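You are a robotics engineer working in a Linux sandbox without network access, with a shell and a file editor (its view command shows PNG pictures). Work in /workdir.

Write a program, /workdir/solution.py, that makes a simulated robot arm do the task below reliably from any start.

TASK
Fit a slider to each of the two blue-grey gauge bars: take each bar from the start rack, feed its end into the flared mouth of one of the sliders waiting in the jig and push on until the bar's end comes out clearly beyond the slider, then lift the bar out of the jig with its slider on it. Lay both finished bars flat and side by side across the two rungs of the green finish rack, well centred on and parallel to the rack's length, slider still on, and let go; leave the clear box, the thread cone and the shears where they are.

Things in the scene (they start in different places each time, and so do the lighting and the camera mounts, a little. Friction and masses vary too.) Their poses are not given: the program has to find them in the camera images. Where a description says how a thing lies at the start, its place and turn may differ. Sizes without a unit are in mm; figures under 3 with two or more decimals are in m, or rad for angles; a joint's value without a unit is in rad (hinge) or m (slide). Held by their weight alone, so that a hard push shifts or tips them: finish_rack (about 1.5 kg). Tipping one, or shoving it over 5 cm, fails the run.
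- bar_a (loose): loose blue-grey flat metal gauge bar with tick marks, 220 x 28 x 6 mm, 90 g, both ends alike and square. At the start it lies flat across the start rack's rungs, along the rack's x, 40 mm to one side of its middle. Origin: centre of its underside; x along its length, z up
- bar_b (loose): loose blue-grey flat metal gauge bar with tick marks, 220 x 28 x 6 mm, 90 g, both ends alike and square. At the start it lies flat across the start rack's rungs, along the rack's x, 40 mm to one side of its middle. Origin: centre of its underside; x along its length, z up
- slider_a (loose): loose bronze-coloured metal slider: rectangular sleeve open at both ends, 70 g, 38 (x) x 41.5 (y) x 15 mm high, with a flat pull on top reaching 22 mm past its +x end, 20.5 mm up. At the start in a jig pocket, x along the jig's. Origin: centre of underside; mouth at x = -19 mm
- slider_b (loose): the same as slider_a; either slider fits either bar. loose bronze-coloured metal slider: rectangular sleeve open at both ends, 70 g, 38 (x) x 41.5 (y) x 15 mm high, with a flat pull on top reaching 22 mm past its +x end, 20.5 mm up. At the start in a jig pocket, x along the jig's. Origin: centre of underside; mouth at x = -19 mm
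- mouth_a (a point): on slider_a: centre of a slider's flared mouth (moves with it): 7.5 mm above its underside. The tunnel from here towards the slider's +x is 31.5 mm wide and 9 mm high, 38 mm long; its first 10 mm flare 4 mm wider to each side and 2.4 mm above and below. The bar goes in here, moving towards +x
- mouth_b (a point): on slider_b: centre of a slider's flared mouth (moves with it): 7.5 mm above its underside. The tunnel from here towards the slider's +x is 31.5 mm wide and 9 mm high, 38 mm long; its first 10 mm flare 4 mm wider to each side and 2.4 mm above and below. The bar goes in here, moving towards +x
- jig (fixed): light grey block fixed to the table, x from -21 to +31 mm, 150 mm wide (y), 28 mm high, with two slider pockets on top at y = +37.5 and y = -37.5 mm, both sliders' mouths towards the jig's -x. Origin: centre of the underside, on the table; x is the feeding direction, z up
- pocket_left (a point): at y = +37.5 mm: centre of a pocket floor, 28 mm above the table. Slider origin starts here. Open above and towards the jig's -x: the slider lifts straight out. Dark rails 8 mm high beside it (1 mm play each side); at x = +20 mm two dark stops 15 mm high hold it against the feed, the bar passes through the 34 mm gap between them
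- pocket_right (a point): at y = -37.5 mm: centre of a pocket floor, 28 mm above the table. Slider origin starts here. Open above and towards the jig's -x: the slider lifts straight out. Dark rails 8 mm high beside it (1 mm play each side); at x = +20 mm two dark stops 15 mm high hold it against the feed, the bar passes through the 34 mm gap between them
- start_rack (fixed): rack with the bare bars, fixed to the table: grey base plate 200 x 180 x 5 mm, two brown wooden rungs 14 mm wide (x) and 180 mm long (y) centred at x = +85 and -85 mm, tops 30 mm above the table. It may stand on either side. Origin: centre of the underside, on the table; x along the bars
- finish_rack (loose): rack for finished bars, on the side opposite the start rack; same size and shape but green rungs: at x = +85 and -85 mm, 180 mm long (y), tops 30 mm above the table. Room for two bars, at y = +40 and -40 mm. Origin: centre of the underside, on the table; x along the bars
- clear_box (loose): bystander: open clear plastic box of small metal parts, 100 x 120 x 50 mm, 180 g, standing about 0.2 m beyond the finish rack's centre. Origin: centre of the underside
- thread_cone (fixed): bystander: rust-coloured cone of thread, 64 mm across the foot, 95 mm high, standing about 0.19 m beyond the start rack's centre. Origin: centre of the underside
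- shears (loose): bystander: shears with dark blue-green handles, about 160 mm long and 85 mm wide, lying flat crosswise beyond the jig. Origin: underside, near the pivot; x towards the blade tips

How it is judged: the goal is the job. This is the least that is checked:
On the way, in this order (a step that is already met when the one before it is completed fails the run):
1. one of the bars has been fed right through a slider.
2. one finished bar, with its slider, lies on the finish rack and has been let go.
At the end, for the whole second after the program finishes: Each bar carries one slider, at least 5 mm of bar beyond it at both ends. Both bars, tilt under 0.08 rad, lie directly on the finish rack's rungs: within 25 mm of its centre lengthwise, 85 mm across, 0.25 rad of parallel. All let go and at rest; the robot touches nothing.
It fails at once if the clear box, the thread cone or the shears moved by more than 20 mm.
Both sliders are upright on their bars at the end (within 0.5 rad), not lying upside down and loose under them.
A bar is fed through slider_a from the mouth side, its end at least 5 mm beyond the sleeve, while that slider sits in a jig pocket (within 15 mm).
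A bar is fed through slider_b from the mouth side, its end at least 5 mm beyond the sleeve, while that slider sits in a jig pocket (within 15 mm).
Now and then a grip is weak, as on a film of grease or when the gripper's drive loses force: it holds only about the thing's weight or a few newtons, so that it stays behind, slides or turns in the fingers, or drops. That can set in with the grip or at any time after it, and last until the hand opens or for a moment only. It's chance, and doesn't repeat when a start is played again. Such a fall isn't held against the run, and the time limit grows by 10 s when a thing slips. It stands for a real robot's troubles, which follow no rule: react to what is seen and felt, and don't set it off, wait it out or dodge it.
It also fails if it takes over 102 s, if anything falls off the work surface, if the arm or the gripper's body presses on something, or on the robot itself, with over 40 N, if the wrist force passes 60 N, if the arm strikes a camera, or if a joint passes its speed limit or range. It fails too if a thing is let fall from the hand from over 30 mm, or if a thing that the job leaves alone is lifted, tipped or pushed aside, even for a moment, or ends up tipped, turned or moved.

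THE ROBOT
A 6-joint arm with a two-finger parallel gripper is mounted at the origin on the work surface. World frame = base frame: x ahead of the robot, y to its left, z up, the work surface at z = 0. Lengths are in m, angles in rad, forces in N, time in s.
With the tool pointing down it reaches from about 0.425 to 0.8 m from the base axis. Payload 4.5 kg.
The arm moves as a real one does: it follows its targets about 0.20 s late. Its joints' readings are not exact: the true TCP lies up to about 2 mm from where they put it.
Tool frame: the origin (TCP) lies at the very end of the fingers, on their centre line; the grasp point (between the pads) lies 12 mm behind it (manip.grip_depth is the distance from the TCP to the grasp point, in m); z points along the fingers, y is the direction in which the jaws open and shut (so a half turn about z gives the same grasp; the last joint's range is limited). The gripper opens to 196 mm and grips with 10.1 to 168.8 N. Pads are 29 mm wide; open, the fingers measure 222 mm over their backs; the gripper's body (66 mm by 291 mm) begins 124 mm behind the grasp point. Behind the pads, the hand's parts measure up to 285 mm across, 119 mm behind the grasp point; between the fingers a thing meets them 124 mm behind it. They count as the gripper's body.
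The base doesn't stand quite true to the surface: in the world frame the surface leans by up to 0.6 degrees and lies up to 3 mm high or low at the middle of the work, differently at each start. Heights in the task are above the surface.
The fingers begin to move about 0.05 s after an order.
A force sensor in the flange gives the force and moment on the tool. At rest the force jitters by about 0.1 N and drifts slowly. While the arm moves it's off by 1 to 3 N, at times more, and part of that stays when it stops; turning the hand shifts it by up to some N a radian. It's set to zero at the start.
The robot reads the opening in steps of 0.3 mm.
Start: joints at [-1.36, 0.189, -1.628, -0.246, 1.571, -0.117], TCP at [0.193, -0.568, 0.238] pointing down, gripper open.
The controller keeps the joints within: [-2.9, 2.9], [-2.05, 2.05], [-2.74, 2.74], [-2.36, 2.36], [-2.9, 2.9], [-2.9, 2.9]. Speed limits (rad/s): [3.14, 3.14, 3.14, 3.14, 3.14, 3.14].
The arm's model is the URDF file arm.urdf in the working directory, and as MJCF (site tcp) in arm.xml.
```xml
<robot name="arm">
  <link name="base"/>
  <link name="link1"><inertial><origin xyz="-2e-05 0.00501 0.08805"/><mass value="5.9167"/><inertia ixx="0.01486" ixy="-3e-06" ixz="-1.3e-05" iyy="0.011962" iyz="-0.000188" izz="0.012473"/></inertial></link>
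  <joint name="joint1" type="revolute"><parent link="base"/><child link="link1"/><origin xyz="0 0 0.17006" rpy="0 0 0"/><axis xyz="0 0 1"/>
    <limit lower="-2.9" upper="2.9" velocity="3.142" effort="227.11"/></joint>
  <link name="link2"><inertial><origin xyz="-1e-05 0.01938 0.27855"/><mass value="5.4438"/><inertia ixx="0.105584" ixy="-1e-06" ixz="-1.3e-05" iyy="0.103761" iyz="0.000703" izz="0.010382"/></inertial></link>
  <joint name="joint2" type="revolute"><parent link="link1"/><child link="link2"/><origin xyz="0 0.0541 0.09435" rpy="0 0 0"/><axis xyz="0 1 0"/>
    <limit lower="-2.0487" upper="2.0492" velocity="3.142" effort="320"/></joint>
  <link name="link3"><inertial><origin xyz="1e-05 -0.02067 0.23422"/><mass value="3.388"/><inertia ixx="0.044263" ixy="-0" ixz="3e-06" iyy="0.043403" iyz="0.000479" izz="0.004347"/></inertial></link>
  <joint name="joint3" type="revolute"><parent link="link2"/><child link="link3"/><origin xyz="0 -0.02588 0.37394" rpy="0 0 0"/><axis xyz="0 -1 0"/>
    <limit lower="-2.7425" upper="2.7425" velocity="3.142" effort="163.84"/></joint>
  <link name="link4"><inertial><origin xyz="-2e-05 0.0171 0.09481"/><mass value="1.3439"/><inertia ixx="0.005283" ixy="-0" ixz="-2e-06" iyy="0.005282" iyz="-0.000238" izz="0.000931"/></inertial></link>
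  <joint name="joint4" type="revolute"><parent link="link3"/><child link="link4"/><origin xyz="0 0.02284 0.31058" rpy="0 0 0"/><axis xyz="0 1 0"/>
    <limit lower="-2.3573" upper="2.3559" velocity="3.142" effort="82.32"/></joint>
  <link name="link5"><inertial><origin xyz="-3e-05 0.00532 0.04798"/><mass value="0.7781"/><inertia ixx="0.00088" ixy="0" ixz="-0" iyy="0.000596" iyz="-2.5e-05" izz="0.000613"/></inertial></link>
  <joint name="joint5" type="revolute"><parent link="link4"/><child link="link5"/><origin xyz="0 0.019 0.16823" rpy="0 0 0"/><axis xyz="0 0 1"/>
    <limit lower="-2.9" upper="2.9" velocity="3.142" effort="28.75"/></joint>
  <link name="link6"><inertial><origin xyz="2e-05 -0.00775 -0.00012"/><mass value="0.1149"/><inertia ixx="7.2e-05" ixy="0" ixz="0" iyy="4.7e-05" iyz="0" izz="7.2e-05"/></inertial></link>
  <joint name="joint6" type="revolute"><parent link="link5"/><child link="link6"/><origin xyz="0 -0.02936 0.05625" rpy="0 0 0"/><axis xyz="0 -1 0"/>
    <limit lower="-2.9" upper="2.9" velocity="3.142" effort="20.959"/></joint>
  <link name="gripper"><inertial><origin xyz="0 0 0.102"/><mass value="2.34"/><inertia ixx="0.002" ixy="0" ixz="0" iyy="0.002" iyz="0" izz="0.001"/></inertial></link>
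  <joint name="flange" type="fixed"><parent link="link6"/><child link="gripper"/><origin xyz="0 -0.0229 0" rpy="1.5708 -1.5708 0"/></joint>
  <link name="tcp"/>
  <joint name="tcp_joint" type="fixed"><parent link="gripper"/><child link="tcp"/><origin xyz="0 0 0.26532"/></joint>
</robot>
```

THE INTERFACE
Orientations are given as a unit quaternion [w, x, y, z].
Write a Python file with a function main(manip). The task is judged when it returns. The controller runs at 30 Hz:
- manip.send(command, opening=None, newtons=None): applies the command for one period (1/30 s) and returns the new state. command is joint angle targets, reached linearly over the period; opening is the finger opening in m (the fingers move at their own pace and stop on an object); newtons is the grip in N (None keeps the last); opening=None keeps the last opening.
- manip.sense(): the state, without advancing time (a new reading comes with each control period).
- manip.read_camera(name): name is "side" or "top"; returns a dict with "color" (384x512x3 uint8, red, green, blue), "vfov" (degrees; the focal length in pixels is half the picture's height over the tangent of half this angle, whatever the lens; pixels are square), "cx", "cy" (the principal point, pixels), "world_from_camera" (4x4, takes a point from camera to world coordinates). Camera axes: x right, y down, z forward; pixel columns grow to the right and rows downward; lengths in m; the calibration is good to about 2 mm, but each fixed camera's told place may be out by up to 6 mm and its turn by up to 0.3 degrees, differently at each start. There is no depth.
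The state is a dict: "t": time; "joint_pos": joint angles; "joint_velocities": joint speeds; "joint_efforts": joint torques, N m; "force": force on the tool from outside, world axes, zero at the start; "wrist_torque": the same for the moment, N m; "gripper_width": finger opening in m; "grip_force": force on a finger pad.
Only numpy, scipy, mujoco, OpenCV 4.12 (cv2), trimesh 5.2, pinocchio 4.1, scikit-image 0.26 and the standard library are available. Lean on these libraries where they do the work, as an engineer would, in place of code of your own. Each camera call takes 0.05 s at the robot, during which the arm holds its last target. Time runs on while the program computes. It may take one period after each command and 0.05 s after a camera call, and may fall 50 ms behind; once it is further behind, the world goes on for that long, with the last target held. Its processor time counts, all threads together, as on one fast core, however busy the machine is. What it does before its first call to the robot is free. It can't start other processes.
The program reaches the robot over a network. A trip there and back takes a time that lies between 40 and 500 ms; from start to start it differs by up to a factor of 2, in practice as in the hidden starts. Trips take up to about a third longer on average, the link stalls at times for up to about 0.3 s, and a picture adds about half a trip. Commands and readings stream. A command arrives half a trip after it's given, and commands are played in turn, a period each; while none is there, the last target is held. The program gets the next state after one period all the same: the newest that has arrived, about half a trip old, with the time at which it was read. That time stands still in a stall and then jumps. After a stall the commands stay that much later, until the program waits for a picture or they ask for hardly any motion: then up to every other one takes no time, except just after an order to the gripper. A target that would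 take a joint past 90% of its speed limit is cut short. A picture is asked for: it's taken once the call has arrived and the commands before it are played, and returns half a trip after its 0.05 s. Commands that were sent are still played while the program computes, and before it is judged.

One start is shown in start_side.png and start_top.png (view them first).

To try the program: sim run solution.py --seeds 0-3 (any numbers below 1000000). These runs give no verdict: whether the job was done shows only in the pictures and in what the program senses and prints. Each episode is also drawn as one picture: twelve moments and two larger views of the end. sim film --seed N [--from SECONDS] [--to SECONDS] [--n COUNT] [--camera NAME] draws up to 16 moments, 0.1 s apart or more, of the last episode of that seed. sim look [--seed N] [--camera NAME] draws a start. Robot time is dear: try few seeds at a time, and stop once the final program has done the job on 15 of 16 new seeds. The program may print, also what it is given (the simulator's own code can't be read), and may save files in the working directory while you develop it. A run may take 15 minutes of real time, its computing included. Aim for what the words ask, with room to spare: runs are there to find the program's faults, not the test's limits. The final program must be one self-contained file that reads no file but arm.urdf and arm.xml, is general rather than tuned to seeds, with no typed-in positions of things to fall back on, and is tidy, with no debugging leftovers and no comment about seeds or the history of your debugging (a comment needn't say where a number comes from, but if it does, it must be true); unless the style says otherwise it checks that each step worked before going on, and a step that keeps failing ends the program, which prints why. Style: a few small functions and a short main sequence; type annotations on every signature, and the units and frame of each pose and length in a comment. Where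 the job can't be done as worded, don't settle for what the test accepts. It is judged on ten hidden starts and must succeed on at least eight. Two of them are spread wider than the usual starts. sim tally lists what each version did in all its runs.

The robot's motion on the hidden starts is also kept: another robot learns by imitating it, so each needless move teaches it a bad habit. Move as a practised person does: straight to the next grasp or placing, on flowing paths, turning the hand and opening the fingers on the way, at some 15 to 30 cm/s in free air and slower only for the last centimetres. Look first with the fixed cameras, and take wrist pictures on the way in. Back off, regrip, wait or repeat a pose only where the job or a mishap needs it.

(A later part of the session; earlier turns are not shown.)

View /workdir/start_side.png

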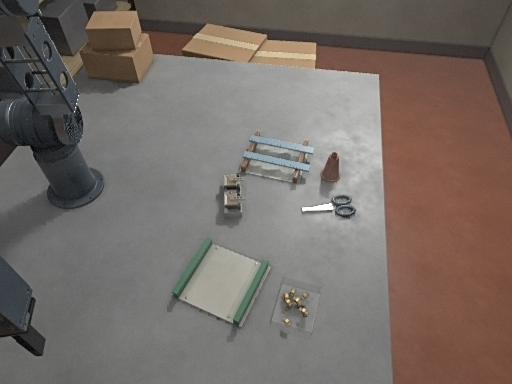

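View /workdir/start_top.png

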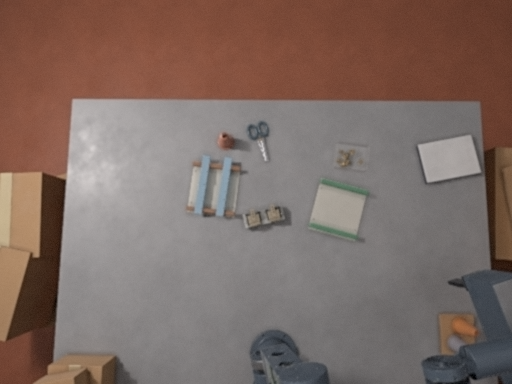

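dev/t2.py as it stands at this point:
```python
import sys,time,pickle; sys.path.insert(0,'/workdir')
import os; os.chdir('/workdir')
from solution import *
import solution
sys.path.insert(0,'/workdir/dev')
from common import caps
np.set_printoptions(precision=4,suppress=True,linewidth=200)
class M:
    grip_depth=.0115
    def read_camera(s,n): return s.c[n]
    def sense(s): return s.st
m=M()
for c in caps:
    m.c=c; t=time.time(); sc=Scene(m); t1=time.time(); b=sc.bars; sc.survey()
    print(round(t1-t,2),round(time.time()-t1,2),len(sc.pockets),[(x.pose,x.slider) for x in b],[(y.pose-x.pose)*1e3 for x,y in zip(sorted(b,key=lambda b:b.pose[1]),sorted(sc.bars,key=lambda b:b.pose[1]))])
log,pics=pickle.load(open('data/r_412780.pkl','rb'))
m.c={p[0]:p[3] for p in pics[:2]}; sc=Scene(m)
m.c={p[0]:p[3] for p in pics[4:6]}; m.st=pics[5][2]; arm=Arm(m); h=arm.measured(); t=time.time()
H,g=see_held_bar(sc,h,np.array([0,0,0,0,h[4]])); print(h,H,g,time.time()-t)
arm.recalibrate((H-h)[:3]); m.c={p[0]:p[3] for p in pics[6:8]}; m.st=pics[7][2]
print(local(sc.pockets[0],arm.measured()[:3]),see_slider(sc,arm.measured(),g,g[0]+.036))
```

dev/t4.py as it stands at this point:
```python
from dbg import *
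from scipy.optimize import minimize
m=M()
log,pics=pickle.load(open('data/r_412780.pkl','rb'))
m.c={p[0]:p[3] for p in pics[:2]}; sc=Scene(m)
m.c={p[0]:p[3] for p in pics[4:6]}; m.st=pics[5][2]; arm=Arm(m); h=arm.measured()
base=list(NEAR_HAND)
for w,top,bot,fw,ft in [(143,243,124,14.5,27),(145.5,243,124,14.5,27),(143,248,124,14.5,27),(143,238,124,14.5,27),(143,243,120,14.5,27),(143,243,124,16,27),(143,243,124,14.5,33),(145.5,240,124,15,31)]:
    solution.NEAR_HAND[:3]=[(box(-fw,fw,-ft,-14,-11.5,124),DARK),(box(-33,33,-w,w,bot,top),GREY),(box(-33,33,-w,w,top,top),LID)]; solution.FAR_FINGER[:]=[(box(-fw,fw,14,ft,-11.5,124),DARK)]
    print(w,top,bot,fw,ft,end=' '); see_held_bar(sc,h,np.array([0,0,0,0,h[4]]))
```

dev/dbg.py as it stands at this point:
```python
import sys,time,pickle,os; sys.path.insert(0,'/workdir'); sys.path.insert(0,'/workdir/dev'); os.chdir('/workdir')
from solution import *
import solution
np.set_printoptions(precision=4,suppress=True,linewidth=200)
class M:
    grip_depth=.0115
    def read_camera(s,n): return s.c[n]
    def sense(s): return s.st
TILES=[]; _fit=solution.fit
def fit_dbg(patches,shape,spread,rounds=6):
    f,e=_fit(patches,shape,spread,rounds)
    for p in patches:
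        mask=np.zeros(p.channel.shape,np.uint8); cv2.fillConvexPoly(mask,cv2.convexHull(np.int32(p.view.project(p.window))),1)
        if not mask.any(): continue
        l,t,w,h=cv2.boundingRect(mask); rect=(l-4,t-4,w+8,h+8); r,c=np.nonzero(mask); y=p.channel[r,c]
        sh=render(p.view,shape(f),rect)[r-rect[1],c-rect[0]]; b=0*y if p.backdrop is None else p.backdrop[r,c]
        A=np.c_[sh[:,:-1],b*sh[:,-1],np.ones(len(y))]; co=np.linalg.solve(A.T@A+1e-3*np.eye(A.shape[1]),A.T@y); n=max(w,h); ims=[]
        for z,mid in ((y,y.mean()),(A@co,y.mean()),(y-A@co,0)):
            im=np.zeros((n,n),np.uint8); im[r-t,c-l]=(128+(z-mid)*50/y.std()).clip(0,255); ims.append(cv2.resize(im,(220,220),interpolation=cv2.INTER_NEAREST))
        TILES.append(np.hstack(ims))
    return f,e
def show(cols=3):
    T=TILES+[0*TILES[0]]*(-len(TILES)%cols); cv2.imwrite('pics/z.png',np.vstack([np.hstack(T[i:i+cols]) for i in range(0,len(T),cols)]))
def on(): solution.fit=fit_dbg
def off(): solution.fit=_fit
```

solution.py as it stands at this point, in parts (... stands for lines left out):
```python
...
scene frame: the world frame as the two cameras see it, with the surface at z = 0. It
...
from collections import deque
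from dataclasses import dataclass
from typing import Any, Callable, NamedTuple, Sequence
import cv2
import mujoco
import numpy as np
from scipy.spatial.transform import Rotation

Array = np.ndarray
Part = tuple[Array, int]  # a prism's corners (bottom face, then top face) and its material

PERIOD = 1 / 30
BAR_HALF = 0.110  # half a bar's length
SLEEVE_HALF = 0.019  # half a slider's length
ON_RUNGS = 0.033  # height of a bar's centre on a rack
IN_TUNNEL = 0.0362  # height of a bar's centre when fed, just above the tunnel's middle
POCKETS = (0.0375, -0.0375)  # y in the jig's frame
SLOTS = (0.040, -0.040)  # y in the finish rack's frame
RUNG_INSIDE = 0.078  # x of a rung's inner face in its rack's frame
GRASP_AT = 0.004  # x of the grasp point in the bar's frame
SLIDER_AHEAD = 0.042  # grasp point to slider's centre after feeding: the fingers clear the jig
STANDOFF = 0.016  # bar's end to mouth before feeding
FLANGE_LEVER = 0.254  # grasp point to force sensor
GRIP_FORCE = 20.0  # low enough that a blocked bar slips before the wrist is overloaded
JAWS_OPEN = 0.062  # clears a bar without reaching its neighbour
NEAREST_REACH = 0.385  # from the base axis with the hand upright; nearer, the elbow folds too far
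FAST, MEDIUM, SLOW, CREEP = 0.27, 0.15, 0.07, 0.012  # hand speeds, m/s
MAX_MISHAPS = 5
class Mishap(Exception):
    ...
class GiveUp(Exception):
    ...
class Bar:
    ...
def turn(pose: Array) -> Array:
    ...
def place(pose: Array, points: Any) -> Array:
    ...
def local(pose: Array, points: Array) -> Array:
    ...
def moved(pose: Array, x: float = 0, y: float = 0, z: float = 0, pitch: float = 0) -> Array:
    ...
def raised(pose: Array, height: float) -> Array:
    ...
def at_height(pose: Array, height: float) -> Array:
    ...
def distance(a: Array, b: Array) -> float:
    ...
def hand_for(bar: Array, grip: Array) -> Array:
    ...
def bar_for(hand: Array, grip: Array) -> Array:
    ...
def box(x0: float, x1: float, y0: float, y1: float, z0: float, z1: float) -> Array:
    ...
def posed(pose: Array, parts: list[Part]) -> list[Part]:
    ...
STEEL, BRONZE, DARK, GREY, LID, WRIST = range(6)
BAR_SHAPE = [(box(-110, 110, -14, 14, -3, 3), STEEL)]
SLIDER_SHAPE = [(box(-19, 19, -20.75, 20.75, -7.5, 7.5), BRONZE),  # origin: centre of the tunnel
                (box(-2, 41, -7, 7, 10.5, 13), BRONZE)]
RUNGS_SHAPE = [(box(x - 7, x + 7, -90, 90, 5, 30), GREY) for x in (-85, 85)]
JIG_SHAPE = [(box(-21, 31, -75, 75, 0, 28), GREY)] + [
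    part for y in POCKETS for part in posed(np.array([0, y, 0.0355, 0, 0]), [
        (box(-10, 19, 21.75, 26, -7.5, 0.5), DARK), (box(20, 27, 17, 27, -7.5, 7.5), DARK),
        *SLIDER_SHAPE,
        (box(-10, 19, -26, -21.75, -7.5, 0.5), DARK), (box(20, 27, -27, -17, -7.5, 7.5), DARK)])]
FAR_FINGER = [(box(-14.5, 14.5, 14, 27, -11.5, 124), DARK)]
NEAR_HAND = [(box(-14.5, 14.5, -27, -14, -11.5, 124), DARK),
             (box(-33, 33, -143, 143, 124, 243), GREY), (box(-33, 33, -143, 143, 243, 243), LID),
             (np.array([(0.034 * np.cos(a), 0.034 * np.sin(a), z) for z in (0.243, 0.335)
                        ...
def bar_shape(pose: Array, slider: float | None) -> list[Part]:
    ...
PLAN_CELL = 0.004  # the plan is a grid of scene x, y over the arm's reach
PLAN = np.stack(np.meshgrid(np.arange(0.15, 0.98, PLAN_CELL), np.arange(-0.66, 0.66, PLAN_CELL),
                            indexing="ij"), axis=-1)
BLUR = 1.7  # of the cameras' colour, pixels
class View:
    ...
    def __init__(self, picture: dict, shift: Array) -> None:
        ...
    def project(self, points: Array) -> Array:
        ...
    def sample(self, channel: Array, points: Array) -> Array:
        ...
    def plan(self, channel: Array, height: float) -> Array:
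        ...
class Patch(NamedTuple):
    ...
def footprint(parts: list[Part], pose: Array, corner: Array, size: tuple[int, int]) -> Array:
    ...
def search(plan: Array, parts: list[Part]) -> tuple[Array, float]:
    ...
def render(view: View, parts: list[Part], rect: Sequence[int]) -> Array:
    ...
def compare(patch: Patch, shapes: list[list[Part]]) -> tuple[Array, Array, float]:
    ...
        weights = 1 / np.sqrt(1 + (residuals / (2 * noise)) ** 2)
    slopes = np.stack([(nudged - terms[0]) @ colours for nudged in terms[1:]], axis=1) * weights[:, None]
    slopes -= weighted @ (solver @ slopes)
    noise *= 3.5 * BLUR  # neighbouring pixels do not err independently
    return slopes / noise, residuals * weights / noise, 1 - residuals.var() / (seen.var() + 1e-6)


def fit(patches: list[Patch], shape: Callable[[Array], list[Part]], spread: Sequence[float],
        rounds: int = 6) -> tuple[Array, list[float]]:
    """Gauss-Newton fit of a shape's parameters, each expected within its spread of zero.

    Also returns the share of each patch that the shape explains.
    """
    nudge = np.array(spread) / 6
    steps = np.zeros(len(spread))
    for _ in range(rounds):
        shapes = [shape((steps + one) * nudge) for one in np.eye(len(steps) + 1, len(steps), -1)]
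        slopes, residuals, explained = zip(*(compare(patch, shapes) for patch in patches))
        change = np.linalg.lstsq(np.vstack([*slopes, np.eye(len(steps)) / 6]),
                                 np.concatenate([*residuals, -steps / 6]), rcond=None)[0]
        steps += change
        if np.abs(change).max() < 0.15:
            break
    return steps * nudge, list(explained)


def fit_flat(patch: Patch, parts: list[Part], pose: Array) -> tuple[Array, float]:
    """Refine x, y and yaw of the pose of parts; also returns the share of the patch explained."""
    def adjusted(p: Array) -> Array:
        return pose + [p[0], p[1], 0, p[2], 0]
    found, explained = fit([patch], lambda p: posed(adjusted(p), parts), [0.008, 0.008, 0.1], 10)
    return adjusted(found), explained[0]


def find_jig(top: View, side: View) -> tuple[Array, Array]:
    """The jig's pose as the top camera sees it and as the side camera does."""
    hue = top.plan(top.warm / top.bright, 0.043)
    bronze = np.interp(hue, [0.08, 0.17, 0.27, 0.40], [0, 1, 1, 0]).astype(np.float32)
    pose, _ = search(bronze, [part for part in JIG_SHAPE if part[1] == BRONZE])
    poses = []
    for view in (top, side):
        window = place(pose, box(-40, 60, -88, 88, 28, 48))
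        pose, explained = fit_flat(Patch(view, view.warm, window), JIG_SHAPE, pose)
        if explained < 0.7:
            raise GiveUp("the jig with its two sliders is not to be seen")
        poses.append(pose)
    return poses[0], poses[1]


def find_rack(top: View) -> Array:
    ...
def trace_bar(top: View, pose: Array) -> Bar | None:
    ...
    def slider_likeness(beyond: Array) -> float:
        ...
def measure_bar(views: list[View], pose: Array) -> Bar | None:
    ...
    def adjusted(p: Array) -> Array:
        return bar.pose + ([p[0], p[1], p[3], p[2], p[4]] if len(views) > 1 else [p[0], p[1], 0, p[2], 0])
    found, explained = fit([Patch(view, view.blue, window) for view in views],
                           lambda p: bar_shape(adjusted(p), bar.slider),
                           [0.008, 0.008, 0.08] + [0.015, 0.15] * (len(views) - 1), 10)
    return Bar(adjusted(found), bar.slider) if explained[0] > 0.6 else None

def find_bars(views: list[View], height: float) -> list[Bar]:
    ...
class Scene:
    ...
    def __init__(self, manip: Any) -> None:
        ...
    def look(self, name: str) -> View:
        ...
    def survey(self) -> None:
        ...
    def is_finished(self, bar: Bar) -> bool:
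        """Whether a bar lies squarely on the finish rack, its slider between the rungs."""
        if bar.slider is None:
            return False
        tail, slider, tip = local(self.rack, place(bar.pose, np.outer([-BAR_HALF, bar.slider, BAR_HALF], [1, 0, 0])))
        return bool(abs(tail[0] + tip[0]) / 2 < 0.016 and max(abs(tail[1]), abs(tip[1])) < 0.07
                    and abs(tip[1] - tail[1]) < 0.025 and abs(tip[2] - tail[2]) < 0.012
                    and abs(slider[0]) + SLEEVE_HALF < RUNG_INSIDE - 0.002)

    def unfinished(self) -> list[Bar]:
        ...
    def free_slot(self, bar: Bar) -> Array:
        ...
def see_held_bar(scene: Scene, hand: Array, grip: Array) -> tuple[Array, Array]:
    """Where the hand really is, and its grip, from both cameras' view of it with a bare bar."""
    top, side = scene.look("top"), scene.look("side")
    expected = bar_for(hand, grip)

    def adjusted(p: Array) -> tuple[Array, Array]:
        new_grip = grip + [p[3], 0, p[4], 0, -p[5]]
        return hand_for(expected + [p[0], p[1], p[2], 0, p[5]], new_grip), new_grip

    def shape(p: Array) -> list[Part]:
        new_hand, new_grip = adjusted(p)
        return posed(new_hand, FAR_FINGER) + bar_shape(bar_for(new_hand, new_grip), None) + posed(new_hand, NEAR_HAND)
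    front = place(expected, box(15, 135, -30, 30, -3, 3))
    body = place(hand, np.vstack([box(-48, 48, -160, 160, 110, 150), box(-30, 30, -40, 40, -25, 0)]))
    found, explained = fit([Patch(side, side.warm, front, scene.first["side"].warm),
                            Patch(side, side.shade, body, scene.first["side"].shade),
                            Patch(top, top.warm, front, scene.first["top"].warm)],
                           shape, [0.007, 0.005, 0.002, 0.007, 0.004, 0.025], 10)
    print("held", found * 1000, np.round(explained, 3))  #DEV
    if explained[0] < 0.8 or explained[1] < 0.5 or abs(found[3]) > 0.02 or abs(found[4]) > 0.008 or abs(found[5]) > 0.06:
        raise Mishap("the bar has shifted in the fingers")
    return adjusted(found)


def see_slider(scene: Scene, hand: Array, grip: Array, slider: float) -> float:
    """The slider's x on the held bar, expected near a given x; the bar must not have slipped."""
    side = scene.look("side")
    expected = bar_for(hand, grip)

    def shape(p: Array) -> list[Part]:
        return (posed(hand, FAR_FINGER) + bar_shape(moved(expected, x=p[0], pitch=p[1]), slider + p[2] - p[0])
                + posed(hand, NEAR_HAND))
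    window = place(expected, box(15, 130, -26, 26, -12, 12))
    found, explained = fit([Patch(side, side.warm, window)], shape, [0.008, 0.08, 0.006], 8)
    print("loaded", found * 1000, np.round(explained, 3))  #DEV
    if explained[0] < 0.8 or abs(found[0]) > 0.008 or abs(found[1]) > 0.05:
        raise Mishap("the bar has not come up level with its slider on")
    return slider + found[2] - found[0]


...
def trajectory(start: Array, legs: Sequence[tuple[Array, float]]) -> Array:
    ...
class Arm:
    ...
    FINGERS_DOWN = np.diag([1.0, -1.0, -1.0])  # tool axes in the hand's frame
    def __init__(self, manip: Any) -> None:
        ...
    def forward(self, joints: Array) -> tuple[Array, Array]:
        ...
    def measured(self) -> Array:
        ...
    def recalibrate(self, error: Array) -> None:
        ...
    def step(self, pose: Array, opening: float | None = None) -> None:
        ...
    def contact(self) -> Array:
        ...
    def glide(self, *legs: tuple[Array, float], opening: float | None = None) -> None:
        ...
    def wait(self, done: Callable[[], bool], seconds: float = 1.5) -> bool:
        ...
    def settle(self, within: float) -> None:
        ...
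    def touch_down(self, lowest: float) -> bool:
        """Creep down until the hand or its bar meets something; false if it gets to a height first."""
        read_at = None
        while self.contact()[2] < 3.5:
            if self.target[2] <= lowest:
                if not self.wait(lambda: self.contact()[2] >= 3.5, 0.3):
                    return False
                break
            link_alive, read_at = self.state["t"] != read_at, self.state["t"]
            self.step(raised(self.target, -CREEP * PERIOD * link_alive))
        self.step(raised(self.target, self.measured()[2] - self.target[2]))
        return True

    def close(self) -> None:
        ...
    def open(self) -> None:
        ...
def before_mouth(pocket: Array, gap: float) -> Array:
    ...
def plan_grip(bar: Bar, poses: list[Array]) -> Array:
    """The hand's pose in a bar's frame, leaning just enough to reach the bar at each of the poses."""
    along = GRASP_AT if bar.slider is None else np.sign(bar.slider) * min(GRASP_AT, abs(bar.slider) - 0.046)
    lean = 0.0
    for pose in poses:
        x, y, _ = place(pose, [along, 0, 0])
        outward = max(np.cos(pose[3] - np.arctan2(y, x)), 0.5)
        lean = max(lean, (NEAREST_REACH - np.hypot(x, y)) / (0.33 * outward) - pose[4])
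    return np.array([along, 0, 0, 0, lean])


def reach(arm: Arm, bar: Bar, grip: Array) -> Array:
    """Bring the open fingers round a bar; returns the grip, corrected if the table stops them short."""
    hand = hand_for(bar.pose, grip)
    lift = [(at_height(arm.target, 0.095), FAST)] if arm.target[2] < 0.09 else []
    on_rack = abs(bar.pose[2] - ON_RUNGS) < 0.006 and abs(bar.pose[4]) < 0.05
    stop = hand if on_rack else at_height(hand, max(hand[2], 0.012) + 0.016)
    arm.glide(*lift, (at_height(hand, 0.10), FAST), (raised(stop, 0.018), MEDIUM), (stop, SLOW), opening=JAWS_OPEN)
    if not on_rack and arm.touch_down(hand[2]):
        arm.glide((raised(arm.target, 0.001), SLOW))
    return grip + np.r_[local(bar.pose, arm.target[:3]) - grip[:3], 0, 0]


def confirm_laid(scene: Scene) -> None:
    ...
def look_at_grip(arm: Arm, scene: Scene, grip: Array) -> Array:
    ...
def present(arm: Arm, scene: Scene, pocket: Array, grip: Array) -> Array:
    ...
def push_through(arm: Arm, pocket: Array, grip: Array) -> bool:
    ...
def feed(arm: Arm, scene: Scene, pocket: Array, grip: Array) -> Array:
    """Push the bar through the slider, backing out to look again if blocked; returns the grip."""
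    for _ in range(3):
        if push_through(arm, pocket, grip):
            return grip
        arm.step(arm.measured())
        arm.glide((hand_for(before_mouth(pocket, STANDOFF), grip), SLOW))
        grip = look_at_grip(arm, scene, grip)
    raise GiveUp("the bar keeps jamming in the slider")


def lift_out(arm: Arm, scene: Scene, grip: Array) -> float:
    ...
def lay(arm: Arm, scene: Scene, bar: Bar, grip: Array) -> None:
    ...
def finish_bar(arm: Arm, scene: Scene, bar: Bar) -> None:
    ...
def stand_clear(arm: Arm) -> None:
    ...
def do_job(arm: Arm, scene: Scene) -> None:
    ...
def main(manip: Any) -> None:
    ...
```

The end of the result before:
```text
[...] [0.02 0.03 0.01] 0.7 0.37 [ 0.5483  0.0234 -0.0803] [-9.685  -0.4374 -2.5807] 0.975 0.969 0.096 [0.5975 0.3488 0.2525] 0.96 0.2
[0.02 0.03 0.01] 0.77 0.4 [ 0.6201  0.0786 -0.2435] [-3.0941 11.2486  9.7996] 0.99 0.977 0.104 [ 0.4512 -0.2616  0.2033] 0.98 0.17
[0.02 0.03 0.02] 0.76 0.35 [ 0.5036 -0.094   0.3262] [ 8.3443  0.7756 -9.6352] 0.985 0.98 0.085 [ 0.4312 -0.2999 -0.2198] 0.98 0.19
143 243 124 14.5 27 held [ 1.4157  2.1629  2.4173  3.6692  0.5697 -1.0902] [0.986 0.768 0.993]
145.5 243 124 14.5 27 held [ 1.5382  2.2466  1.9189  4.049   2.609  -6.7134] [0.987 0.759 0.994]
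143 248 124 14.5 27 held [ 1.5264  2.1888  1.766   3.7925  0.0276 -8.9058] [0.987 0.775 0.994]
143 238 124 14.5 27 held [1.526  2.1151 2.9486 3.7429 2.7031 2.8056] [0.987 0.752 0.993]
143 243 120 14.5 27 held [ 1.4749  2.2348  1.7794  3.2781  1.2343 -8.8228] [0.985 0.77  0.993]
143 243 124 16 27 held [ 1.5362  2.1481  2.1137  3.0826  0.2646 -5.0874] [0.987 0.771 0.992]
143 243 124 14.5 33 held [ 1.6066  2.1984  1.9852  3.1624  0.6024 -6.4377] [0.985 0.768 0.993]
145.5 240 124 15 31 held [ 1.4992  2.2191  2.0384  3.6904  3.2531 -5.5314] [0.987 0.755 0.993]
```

```bash
cd /workdir; python - <<'E'
s=open('solution.py').read()
def rep(a,b):
    global s
    assert s.count(a)==1,(s.count(a),a); s=s.replace(a,b)
a=s.index('def fit(patches'); b=s.index('def find_jig(')
s=s[:a]+'''def fit(patches: list[Patch], shape: Callable[[Array], list[Part]],
        spread: Sequence[float]) -> tuple[Array, list[float]]:
    """Gauss-Newton fit of a shape's parameters, all lengths, each expected within its spread of zero.

    Also returns the share of each patch that the shape explains.
    """
    nudge, found, prior = 0.0015, np.zeros(len(spread)), np.diag(1 / np.array(spread))
    for _ in range(8):
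        shapes = [shape(found + one * nudge) for one in np.eye(len(found) + 1, len(found), -1)]
        slopes, residuals, explained = zip(*(compare(patch, shapes) for patch in patches))
        change = np.linalg.lstsq(np.vstack([np.vstack(slopes) / nudge, prior]),
                                 np.concatenate([*residuals, -prior @ found]), rcond=None)[0]
        found = found + change
        if np.abs(change).max() < 0.0004:
            break
    return found, list(explained)


def fit_flat(patch: Patch, parts: list[Part], pose: Array) -> tuple[Array, float]:
    """Refine x, y and yaw of the pose of parts; also returns the share of the patch explained."""
    def adjusted(p: Array) -> Array:
        return pose + [p[0], p[1], 0, p[2] / 0.05, 0]  # yaw as a shift 50 mm from the origin
    found, explained = fit([patch], lambda p: posed(adjusted(p), parts), [0.01, 0.01, 0.005])
    return adjusted(found), explained[0]


'''+s[b:]
rep("    fine = 5\n","    fine = int(np.clip(360 / max(width, height), 3, 8))  # samples across a pixel\n")
rep('''        return bar.pose + ([p[0], p[1], p[3], p[2], p[4]] if len(views) > 1 else [p[0], p[1], 0, p[2], 0])
''','''        x, y, swing, z, dip = np.pad(p, (0, 5 - len(p)))  # swing and dip: of the bar's end
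        return bar.pose + [x, y, z, swing / BAR_HALF, dip / BAR_HALF]
''')
rep('''[0.008, 0.008, 0.08] + [0.015, 0.15] * (len(views) - 1), 10)
    return Bar(adjusted(found), bar.slider) if explained[0] > 0.6 else None
''','''[0.008, 0.008, 0.008] + [0.015, 0.015] * (len(views) - 1))
    if explained[0] < 0.6:
        return None
    pose = adjusted(found)
    for flat in [ON_RUNGS] + [ON_TABLE] * (bar.slider is None):
        if abs(pose[2] - flat) < 0.009 and abs(pose[4]) < 0.07:
            pose[2], pose[4] = flat, 0
    return Bar(pose, bar.slider)
''')
rep("ON_RUNGS = 0.033  # height of a bar's centre on a rack\n","ON_RUNGS, ON_TABLE = 0.033, 0.003  # height of a bar's centre when it lies flat\n")
rep("and abs(tip[1] - tail[1]) < 0.025 and abs(tip[2] - tail[2]) < 0.012\n","and abs(tip[1] - tail[1]) < 0.025 and abs(slider[2] - ON_RUNGS) < 0.012\n")
rep('''        new_grip = grip + [p[3], 0, p[4], 0, -p[5]]
        return hand_for(expected + [p[0], p[1], p[2], 0, p[5]], new_grip), new_grip
''','''        x, y, z, along, up, dip = p  # the bar's shift, the hand's on the bar, the dip of the bar's end
        new_grip = grip + [along, 0, up, 0, -dip / BAR_HALF]
        return hand_for(expected + [x, y, z, 0, dip / BAR_HALF], new_grip), new_grip
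''')
rep("shape, [0.007, 0.005, 0.002, 0.007, 0.004, 0.025], 10)","shape, [0.007, 0.005, 0.002, 0.008, 0.004, 0.0012])")
rep("abs(found[4]) > 0.008 or abs(found[5]) > 0.06","abs(found[4]) > 0.009 or abs(found[5]) > 0.005")
rep('''        return (posed(hand, FAR_FINGER) + bar_shape(moved(expected, x=p[0], pitch=p[1]), slider + p[2] - p[0])
                + posed(hand, NEAR_HAND))
''','''        slid, dip, slider_shift = p
        bar = moved(expected, x=slid, pitch=dip / BAR_HALF)
        return posed(hand, FAR_FINGER) + bar_shape(bar, slider + slider_shift - slid) + posed(hand, NEAR_HAND)
''')
rep("[0.008, 0.08, 0.006], 8)","[0.008, 0.008, 0.006])")
rep("abs(found[1]) > 0.05:","abs(found[1]) > 0.005:")
rep("GRASP_AT = 0.004","GRASP_AT = 0.002"); rep("SLIDER_AHEAD = 0.042","SLIDER_AHEAD = 0.044")
rep("abs(bar.slider) - 0.046","abs(bar.slider) - SLIDER_AHEAD")
rep('''    on_rack = abs(bar.pose[2] - ON_RUNGS) < 0.006 and abs(bar.pose[4]) < 0.05
    stop = hand if on_rack else at_height(hand, max(hand[2], 0.012) + 0.016)
''','''    on_rack = bar.pose[2] == ON_RUNGS
    stop = hand if on_rack else at_height(hand, max(hand[2], 0.012) + 0.014)
''')
rep('''            return False
        give''','''            arm.step(moved(arm.measured(), x=-0.002))
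            return distance(arm.target, hand_for(legs[-1][0], grip)) < 0.012  # the fingers met the jig
        give''')
rep("        arm.step(arm.measured())\n","")
open('solution.py','w').write(s)
E
cat > dev/go.sh <<'E'
#!/bin/bash
cd /workdir; cat solution.py ${2:-/dev/null} dev/spy.py > dev/logged.py; sim run dev/logged.py --seeds $1 | tee -a data/runs.log
E
chmod +x dev/go.sh; OMP_NUM_THREADS=1 python dev/t2.py | tail -4;  python dev/t4.py; dev/go.sh 2-3
```

```text
held [ 1.5701  2.1753  2.2884  3.3756  0.8644 -0.4841] [0.986 0.769 0.992]
[ 0.3921 -0.1346  0.0355 -0.0523  0.0166] [ 0.397  -0.1326  0.0387 -0.0523  0.0166] [0.0034 0.     0.0009 0.     0.021 ] 0.21077823638916016
loaded [ 1.0072 -1.2418  2.2884] [0.942]
[-0.0381  0.0025  0.0024] 0.04065682409624805
143 243 124 14.5 27 held [ 1.5701  2.1753  2.2884  3.3756  0.8644 -0.4841] [0.986 0.769 0.992]
145.5 243 124 14.5 27 held [ 1.5567  2.2509  2.3925  3.896   2.153  -0.2362] [0.987 0.759 0.993]
143 248 124 14.5 27 held [ 1.4881  2.2442  2.1838  3.6313 -0.9101 -0.4226] [0.986 0.776 0.993]
143 238 124 14.5 27 held [ 1.5968  2.1796  2.4344  3.1276  1.695  -0.2779] [0.986 0.755 0.992]
143 243 120 14.5 27 held [ 1.5746  2.2429  2.3349  3.1634  1.5911 -0.3396] [0.985 0.77  0.992]
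143 243 124 16 27 held [ 1.564   2.2417  2.1361  2.4454 -1.0948 -0.4303] [0.986 0.774 0.989]
143 243 124 14.5 33 held [ 1.5904  2.2193  2.2849  2.8512  0.1999 -0.3385] [0.984 0.769 0.991]
145.5 240 124 15 31 held [ 1.532   2.222   2.4459  3.6081  3.1049 -0.2223] [0.987 0.754 0.993]
seed 2: ran (36.68 s, 0.53 s of it while the program computed)
  peaks (forces smoothed over 0.04 s; joint_speed as a share of its limit): {'wrist_N': 16.0, 'joint_speed': 0.22}
  printed:
    held [ 0.8489  2.2947  2.7085  3.8696 -0.0843 -0.4054] [0.985 0.766 0.993]
    give [0. 0. 0.]
    loaded [ 1.0042 -1.1792  1.182 ] [0.954]
    touch -2.1278983550377593
    laid (array([ 0.0018, -0.039 ,  0.033 ]), np.float64(0.049000000000000016))
    held [ 0.2283 -0.2313  2.9864 -0.4151 -2.4659 -0.4044] [0.987 0.749 0.993]
    give [0. 0. 0.]
    loaded [ 0.1013 -0.4132  0.9857] [0.965]
    touch -2.0083249220839323
    survey [(array([ 0.4655, -0.3083,  0.033 , -0.2673,  0.    ]), array([0.0017, 0.0414, 0.033 ]), np.float64(0.048000000000000015)), (array([ 0.445 , -0.3851,  0.033 , -0.2642,  0.    ]), array([ 0.0026, -0.0381,  0.033 ]), np.float64(0.05099999999999999))] 0
    Both bars lie on the finish rack with their sliders on.
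    log 412780
seed 3: ran (33.82 s, 0.62 s of it while the program computed)
  peaks (forces smoothed over 0.04 s; joint_speed as a share of its limit): {'wrist_N': 22.72, 'joint_speed': 0.23}
  printed:
    held [-1.1013 -5.6338  0.4191  3.6312  7.9948  0.6396] [0.994 0.609 0.988]
    give [0. 0. 0.]
    loaded [-0.0887  3.2474  1.302 ] [0.955]
    touch 2.3208856696452647
    laid (array([0.0006, 0.0413, 0.033 ]), np.float64(0.048000000000000015))
    held [-1.734   0.9704 -0.2175  1.3748  2.9812  0.2289] [0.989 0.594 0.992]
    give [0. 0. 0.]
    loaded [-0.0165  0.0498  0.7339] [0.974]
    touch 1.3368687413118294
    survey [(array([ 0.4389,  0.3962,  0.033 , -0.2138,  0.    ]), array([-0.0004,  0.0436,  0.033 ]), np.float64(0.04999999999999999)), (array([ 0.4246,  0.3173,  0.033 , -0.2058,  0.    ]), array([ 0.0018, -0.0366,  0.033 ]), np.float64(0.048000000000000015))] 0
    Both bars lie on the finish rack with their sliders on.
    log 414273
seed 2 drawn, picture: /workdir/pics/film_16_2.png
seed 3 drawn, picture: /workdir/pics/film_16_3.png
2 run
```

View /workdir/pics/film_16_3.png

```bash
cd /workdir; cat > dev/t5.py <<'E'
from dbg import *
m=M(); on()
for tag in sys.argv[1:]:
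    log,pics=pickle.load(open(f'data/r_{tag}.pkl','rb'))
    off(); m.c={p[0]:p[3] for p in pics[:2]}; sc=Scene(m); on()
    for i in range(2,len(pics)-1):
        if pics[i][0]=='top' and pics[i+1][0]=='side' and pics[i][1]==pics[i+1][1] and .025<pics[i][2]['gripper_width']<.03:
            m.c={p[0]:p[3] for p in pics[i:i+2]}; m.st=pics[i+1][2]; arm=Arm(m); h=arm.measured(); print(tag,h,end=' ')
            try: see_held_bar(sc,h,np.array([GRASP_AT,0,0,0,h[4]]))
            except Mishap as e: print(e)
show()
E
python dev/t5.py 414273 412780; cp pics/z.png pics/z2.png; cd dev; python plot.py 414273
```

View /workdir/pics/z.png

View /workdir/pics/z2.png

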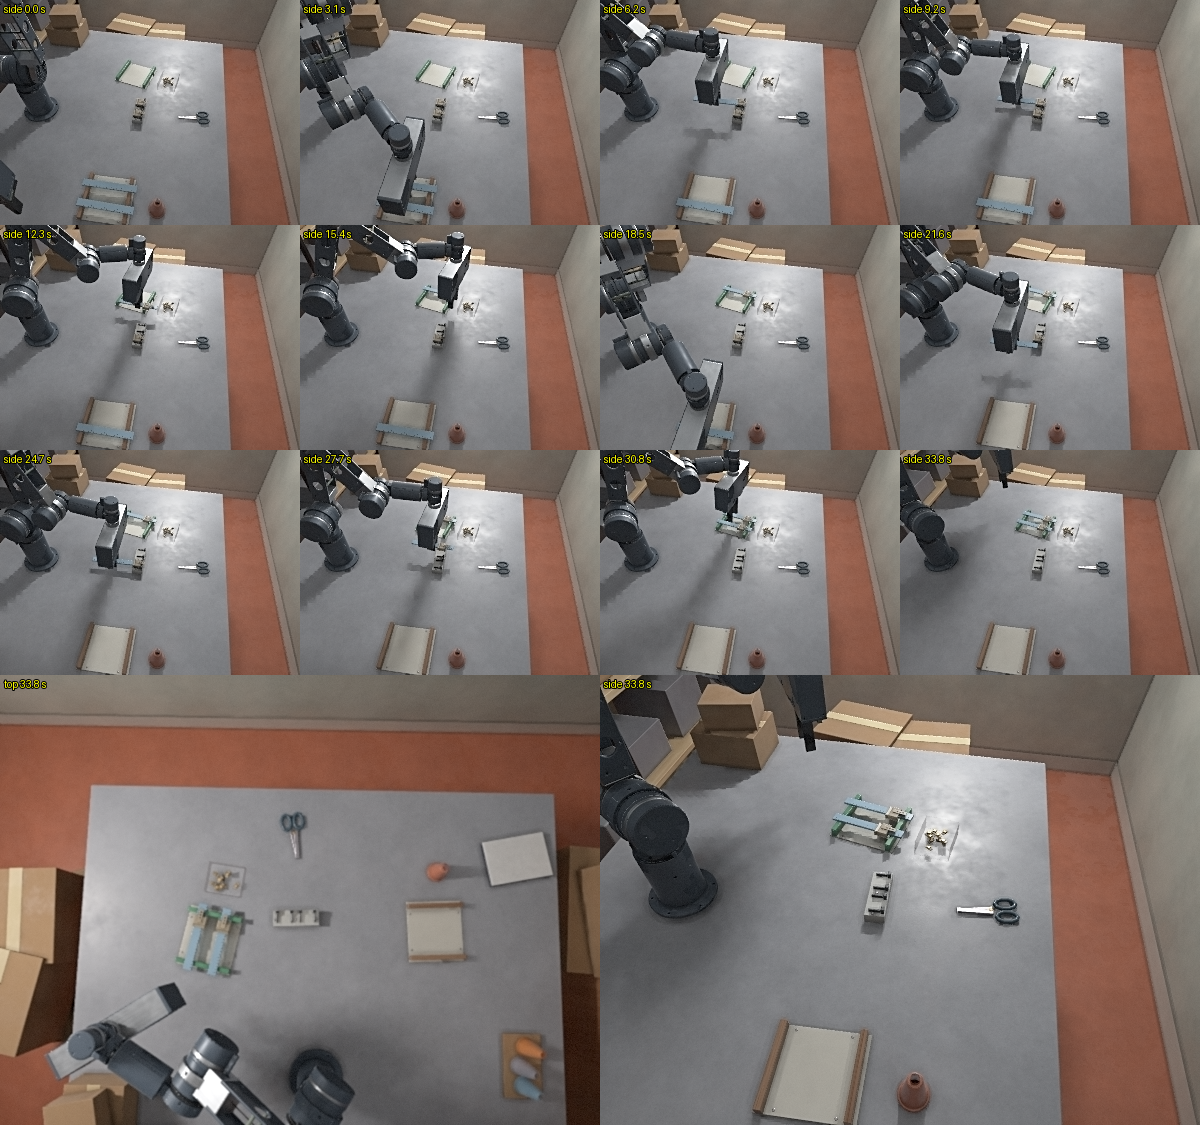

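```text
414273 [0.3593 0.1022 0.0362 0.0458 0.0356] 
Traceback (most recent call last):
  File "/workdir/dev/t5.py", line 9, in <module>
    try: see_held_bar(sc,h,np.array([GRASP_AT,0,0,0,h[4]]))
         ~~~~~~~~~~~~^^^^^^^^^^^^^^^^^^^^^^^^^^^^^^^^^^^^^^
  File "/workdir/solution.py", line 437, in see_held_bar
    found, explained = fit([Patch(side, side.warm, front, scene.first["side"].warm),
                       ~~~^^^^^^^^^^^^^^^^^^^^^^^^^^^^^^^^^^^^^^^^^^^^^^^^^^^^^^^^^^
  File "/workdir/dev/dbg.py", line 11, in fit_dbg
    f,e=_fit(patches,shape,spread,rounds)
        ~~~~^^^^^^^^^^^^^^^^^^^^^^^^^^^^^
TypeError: fit() takes 3 positional arguments but 4 were given
```

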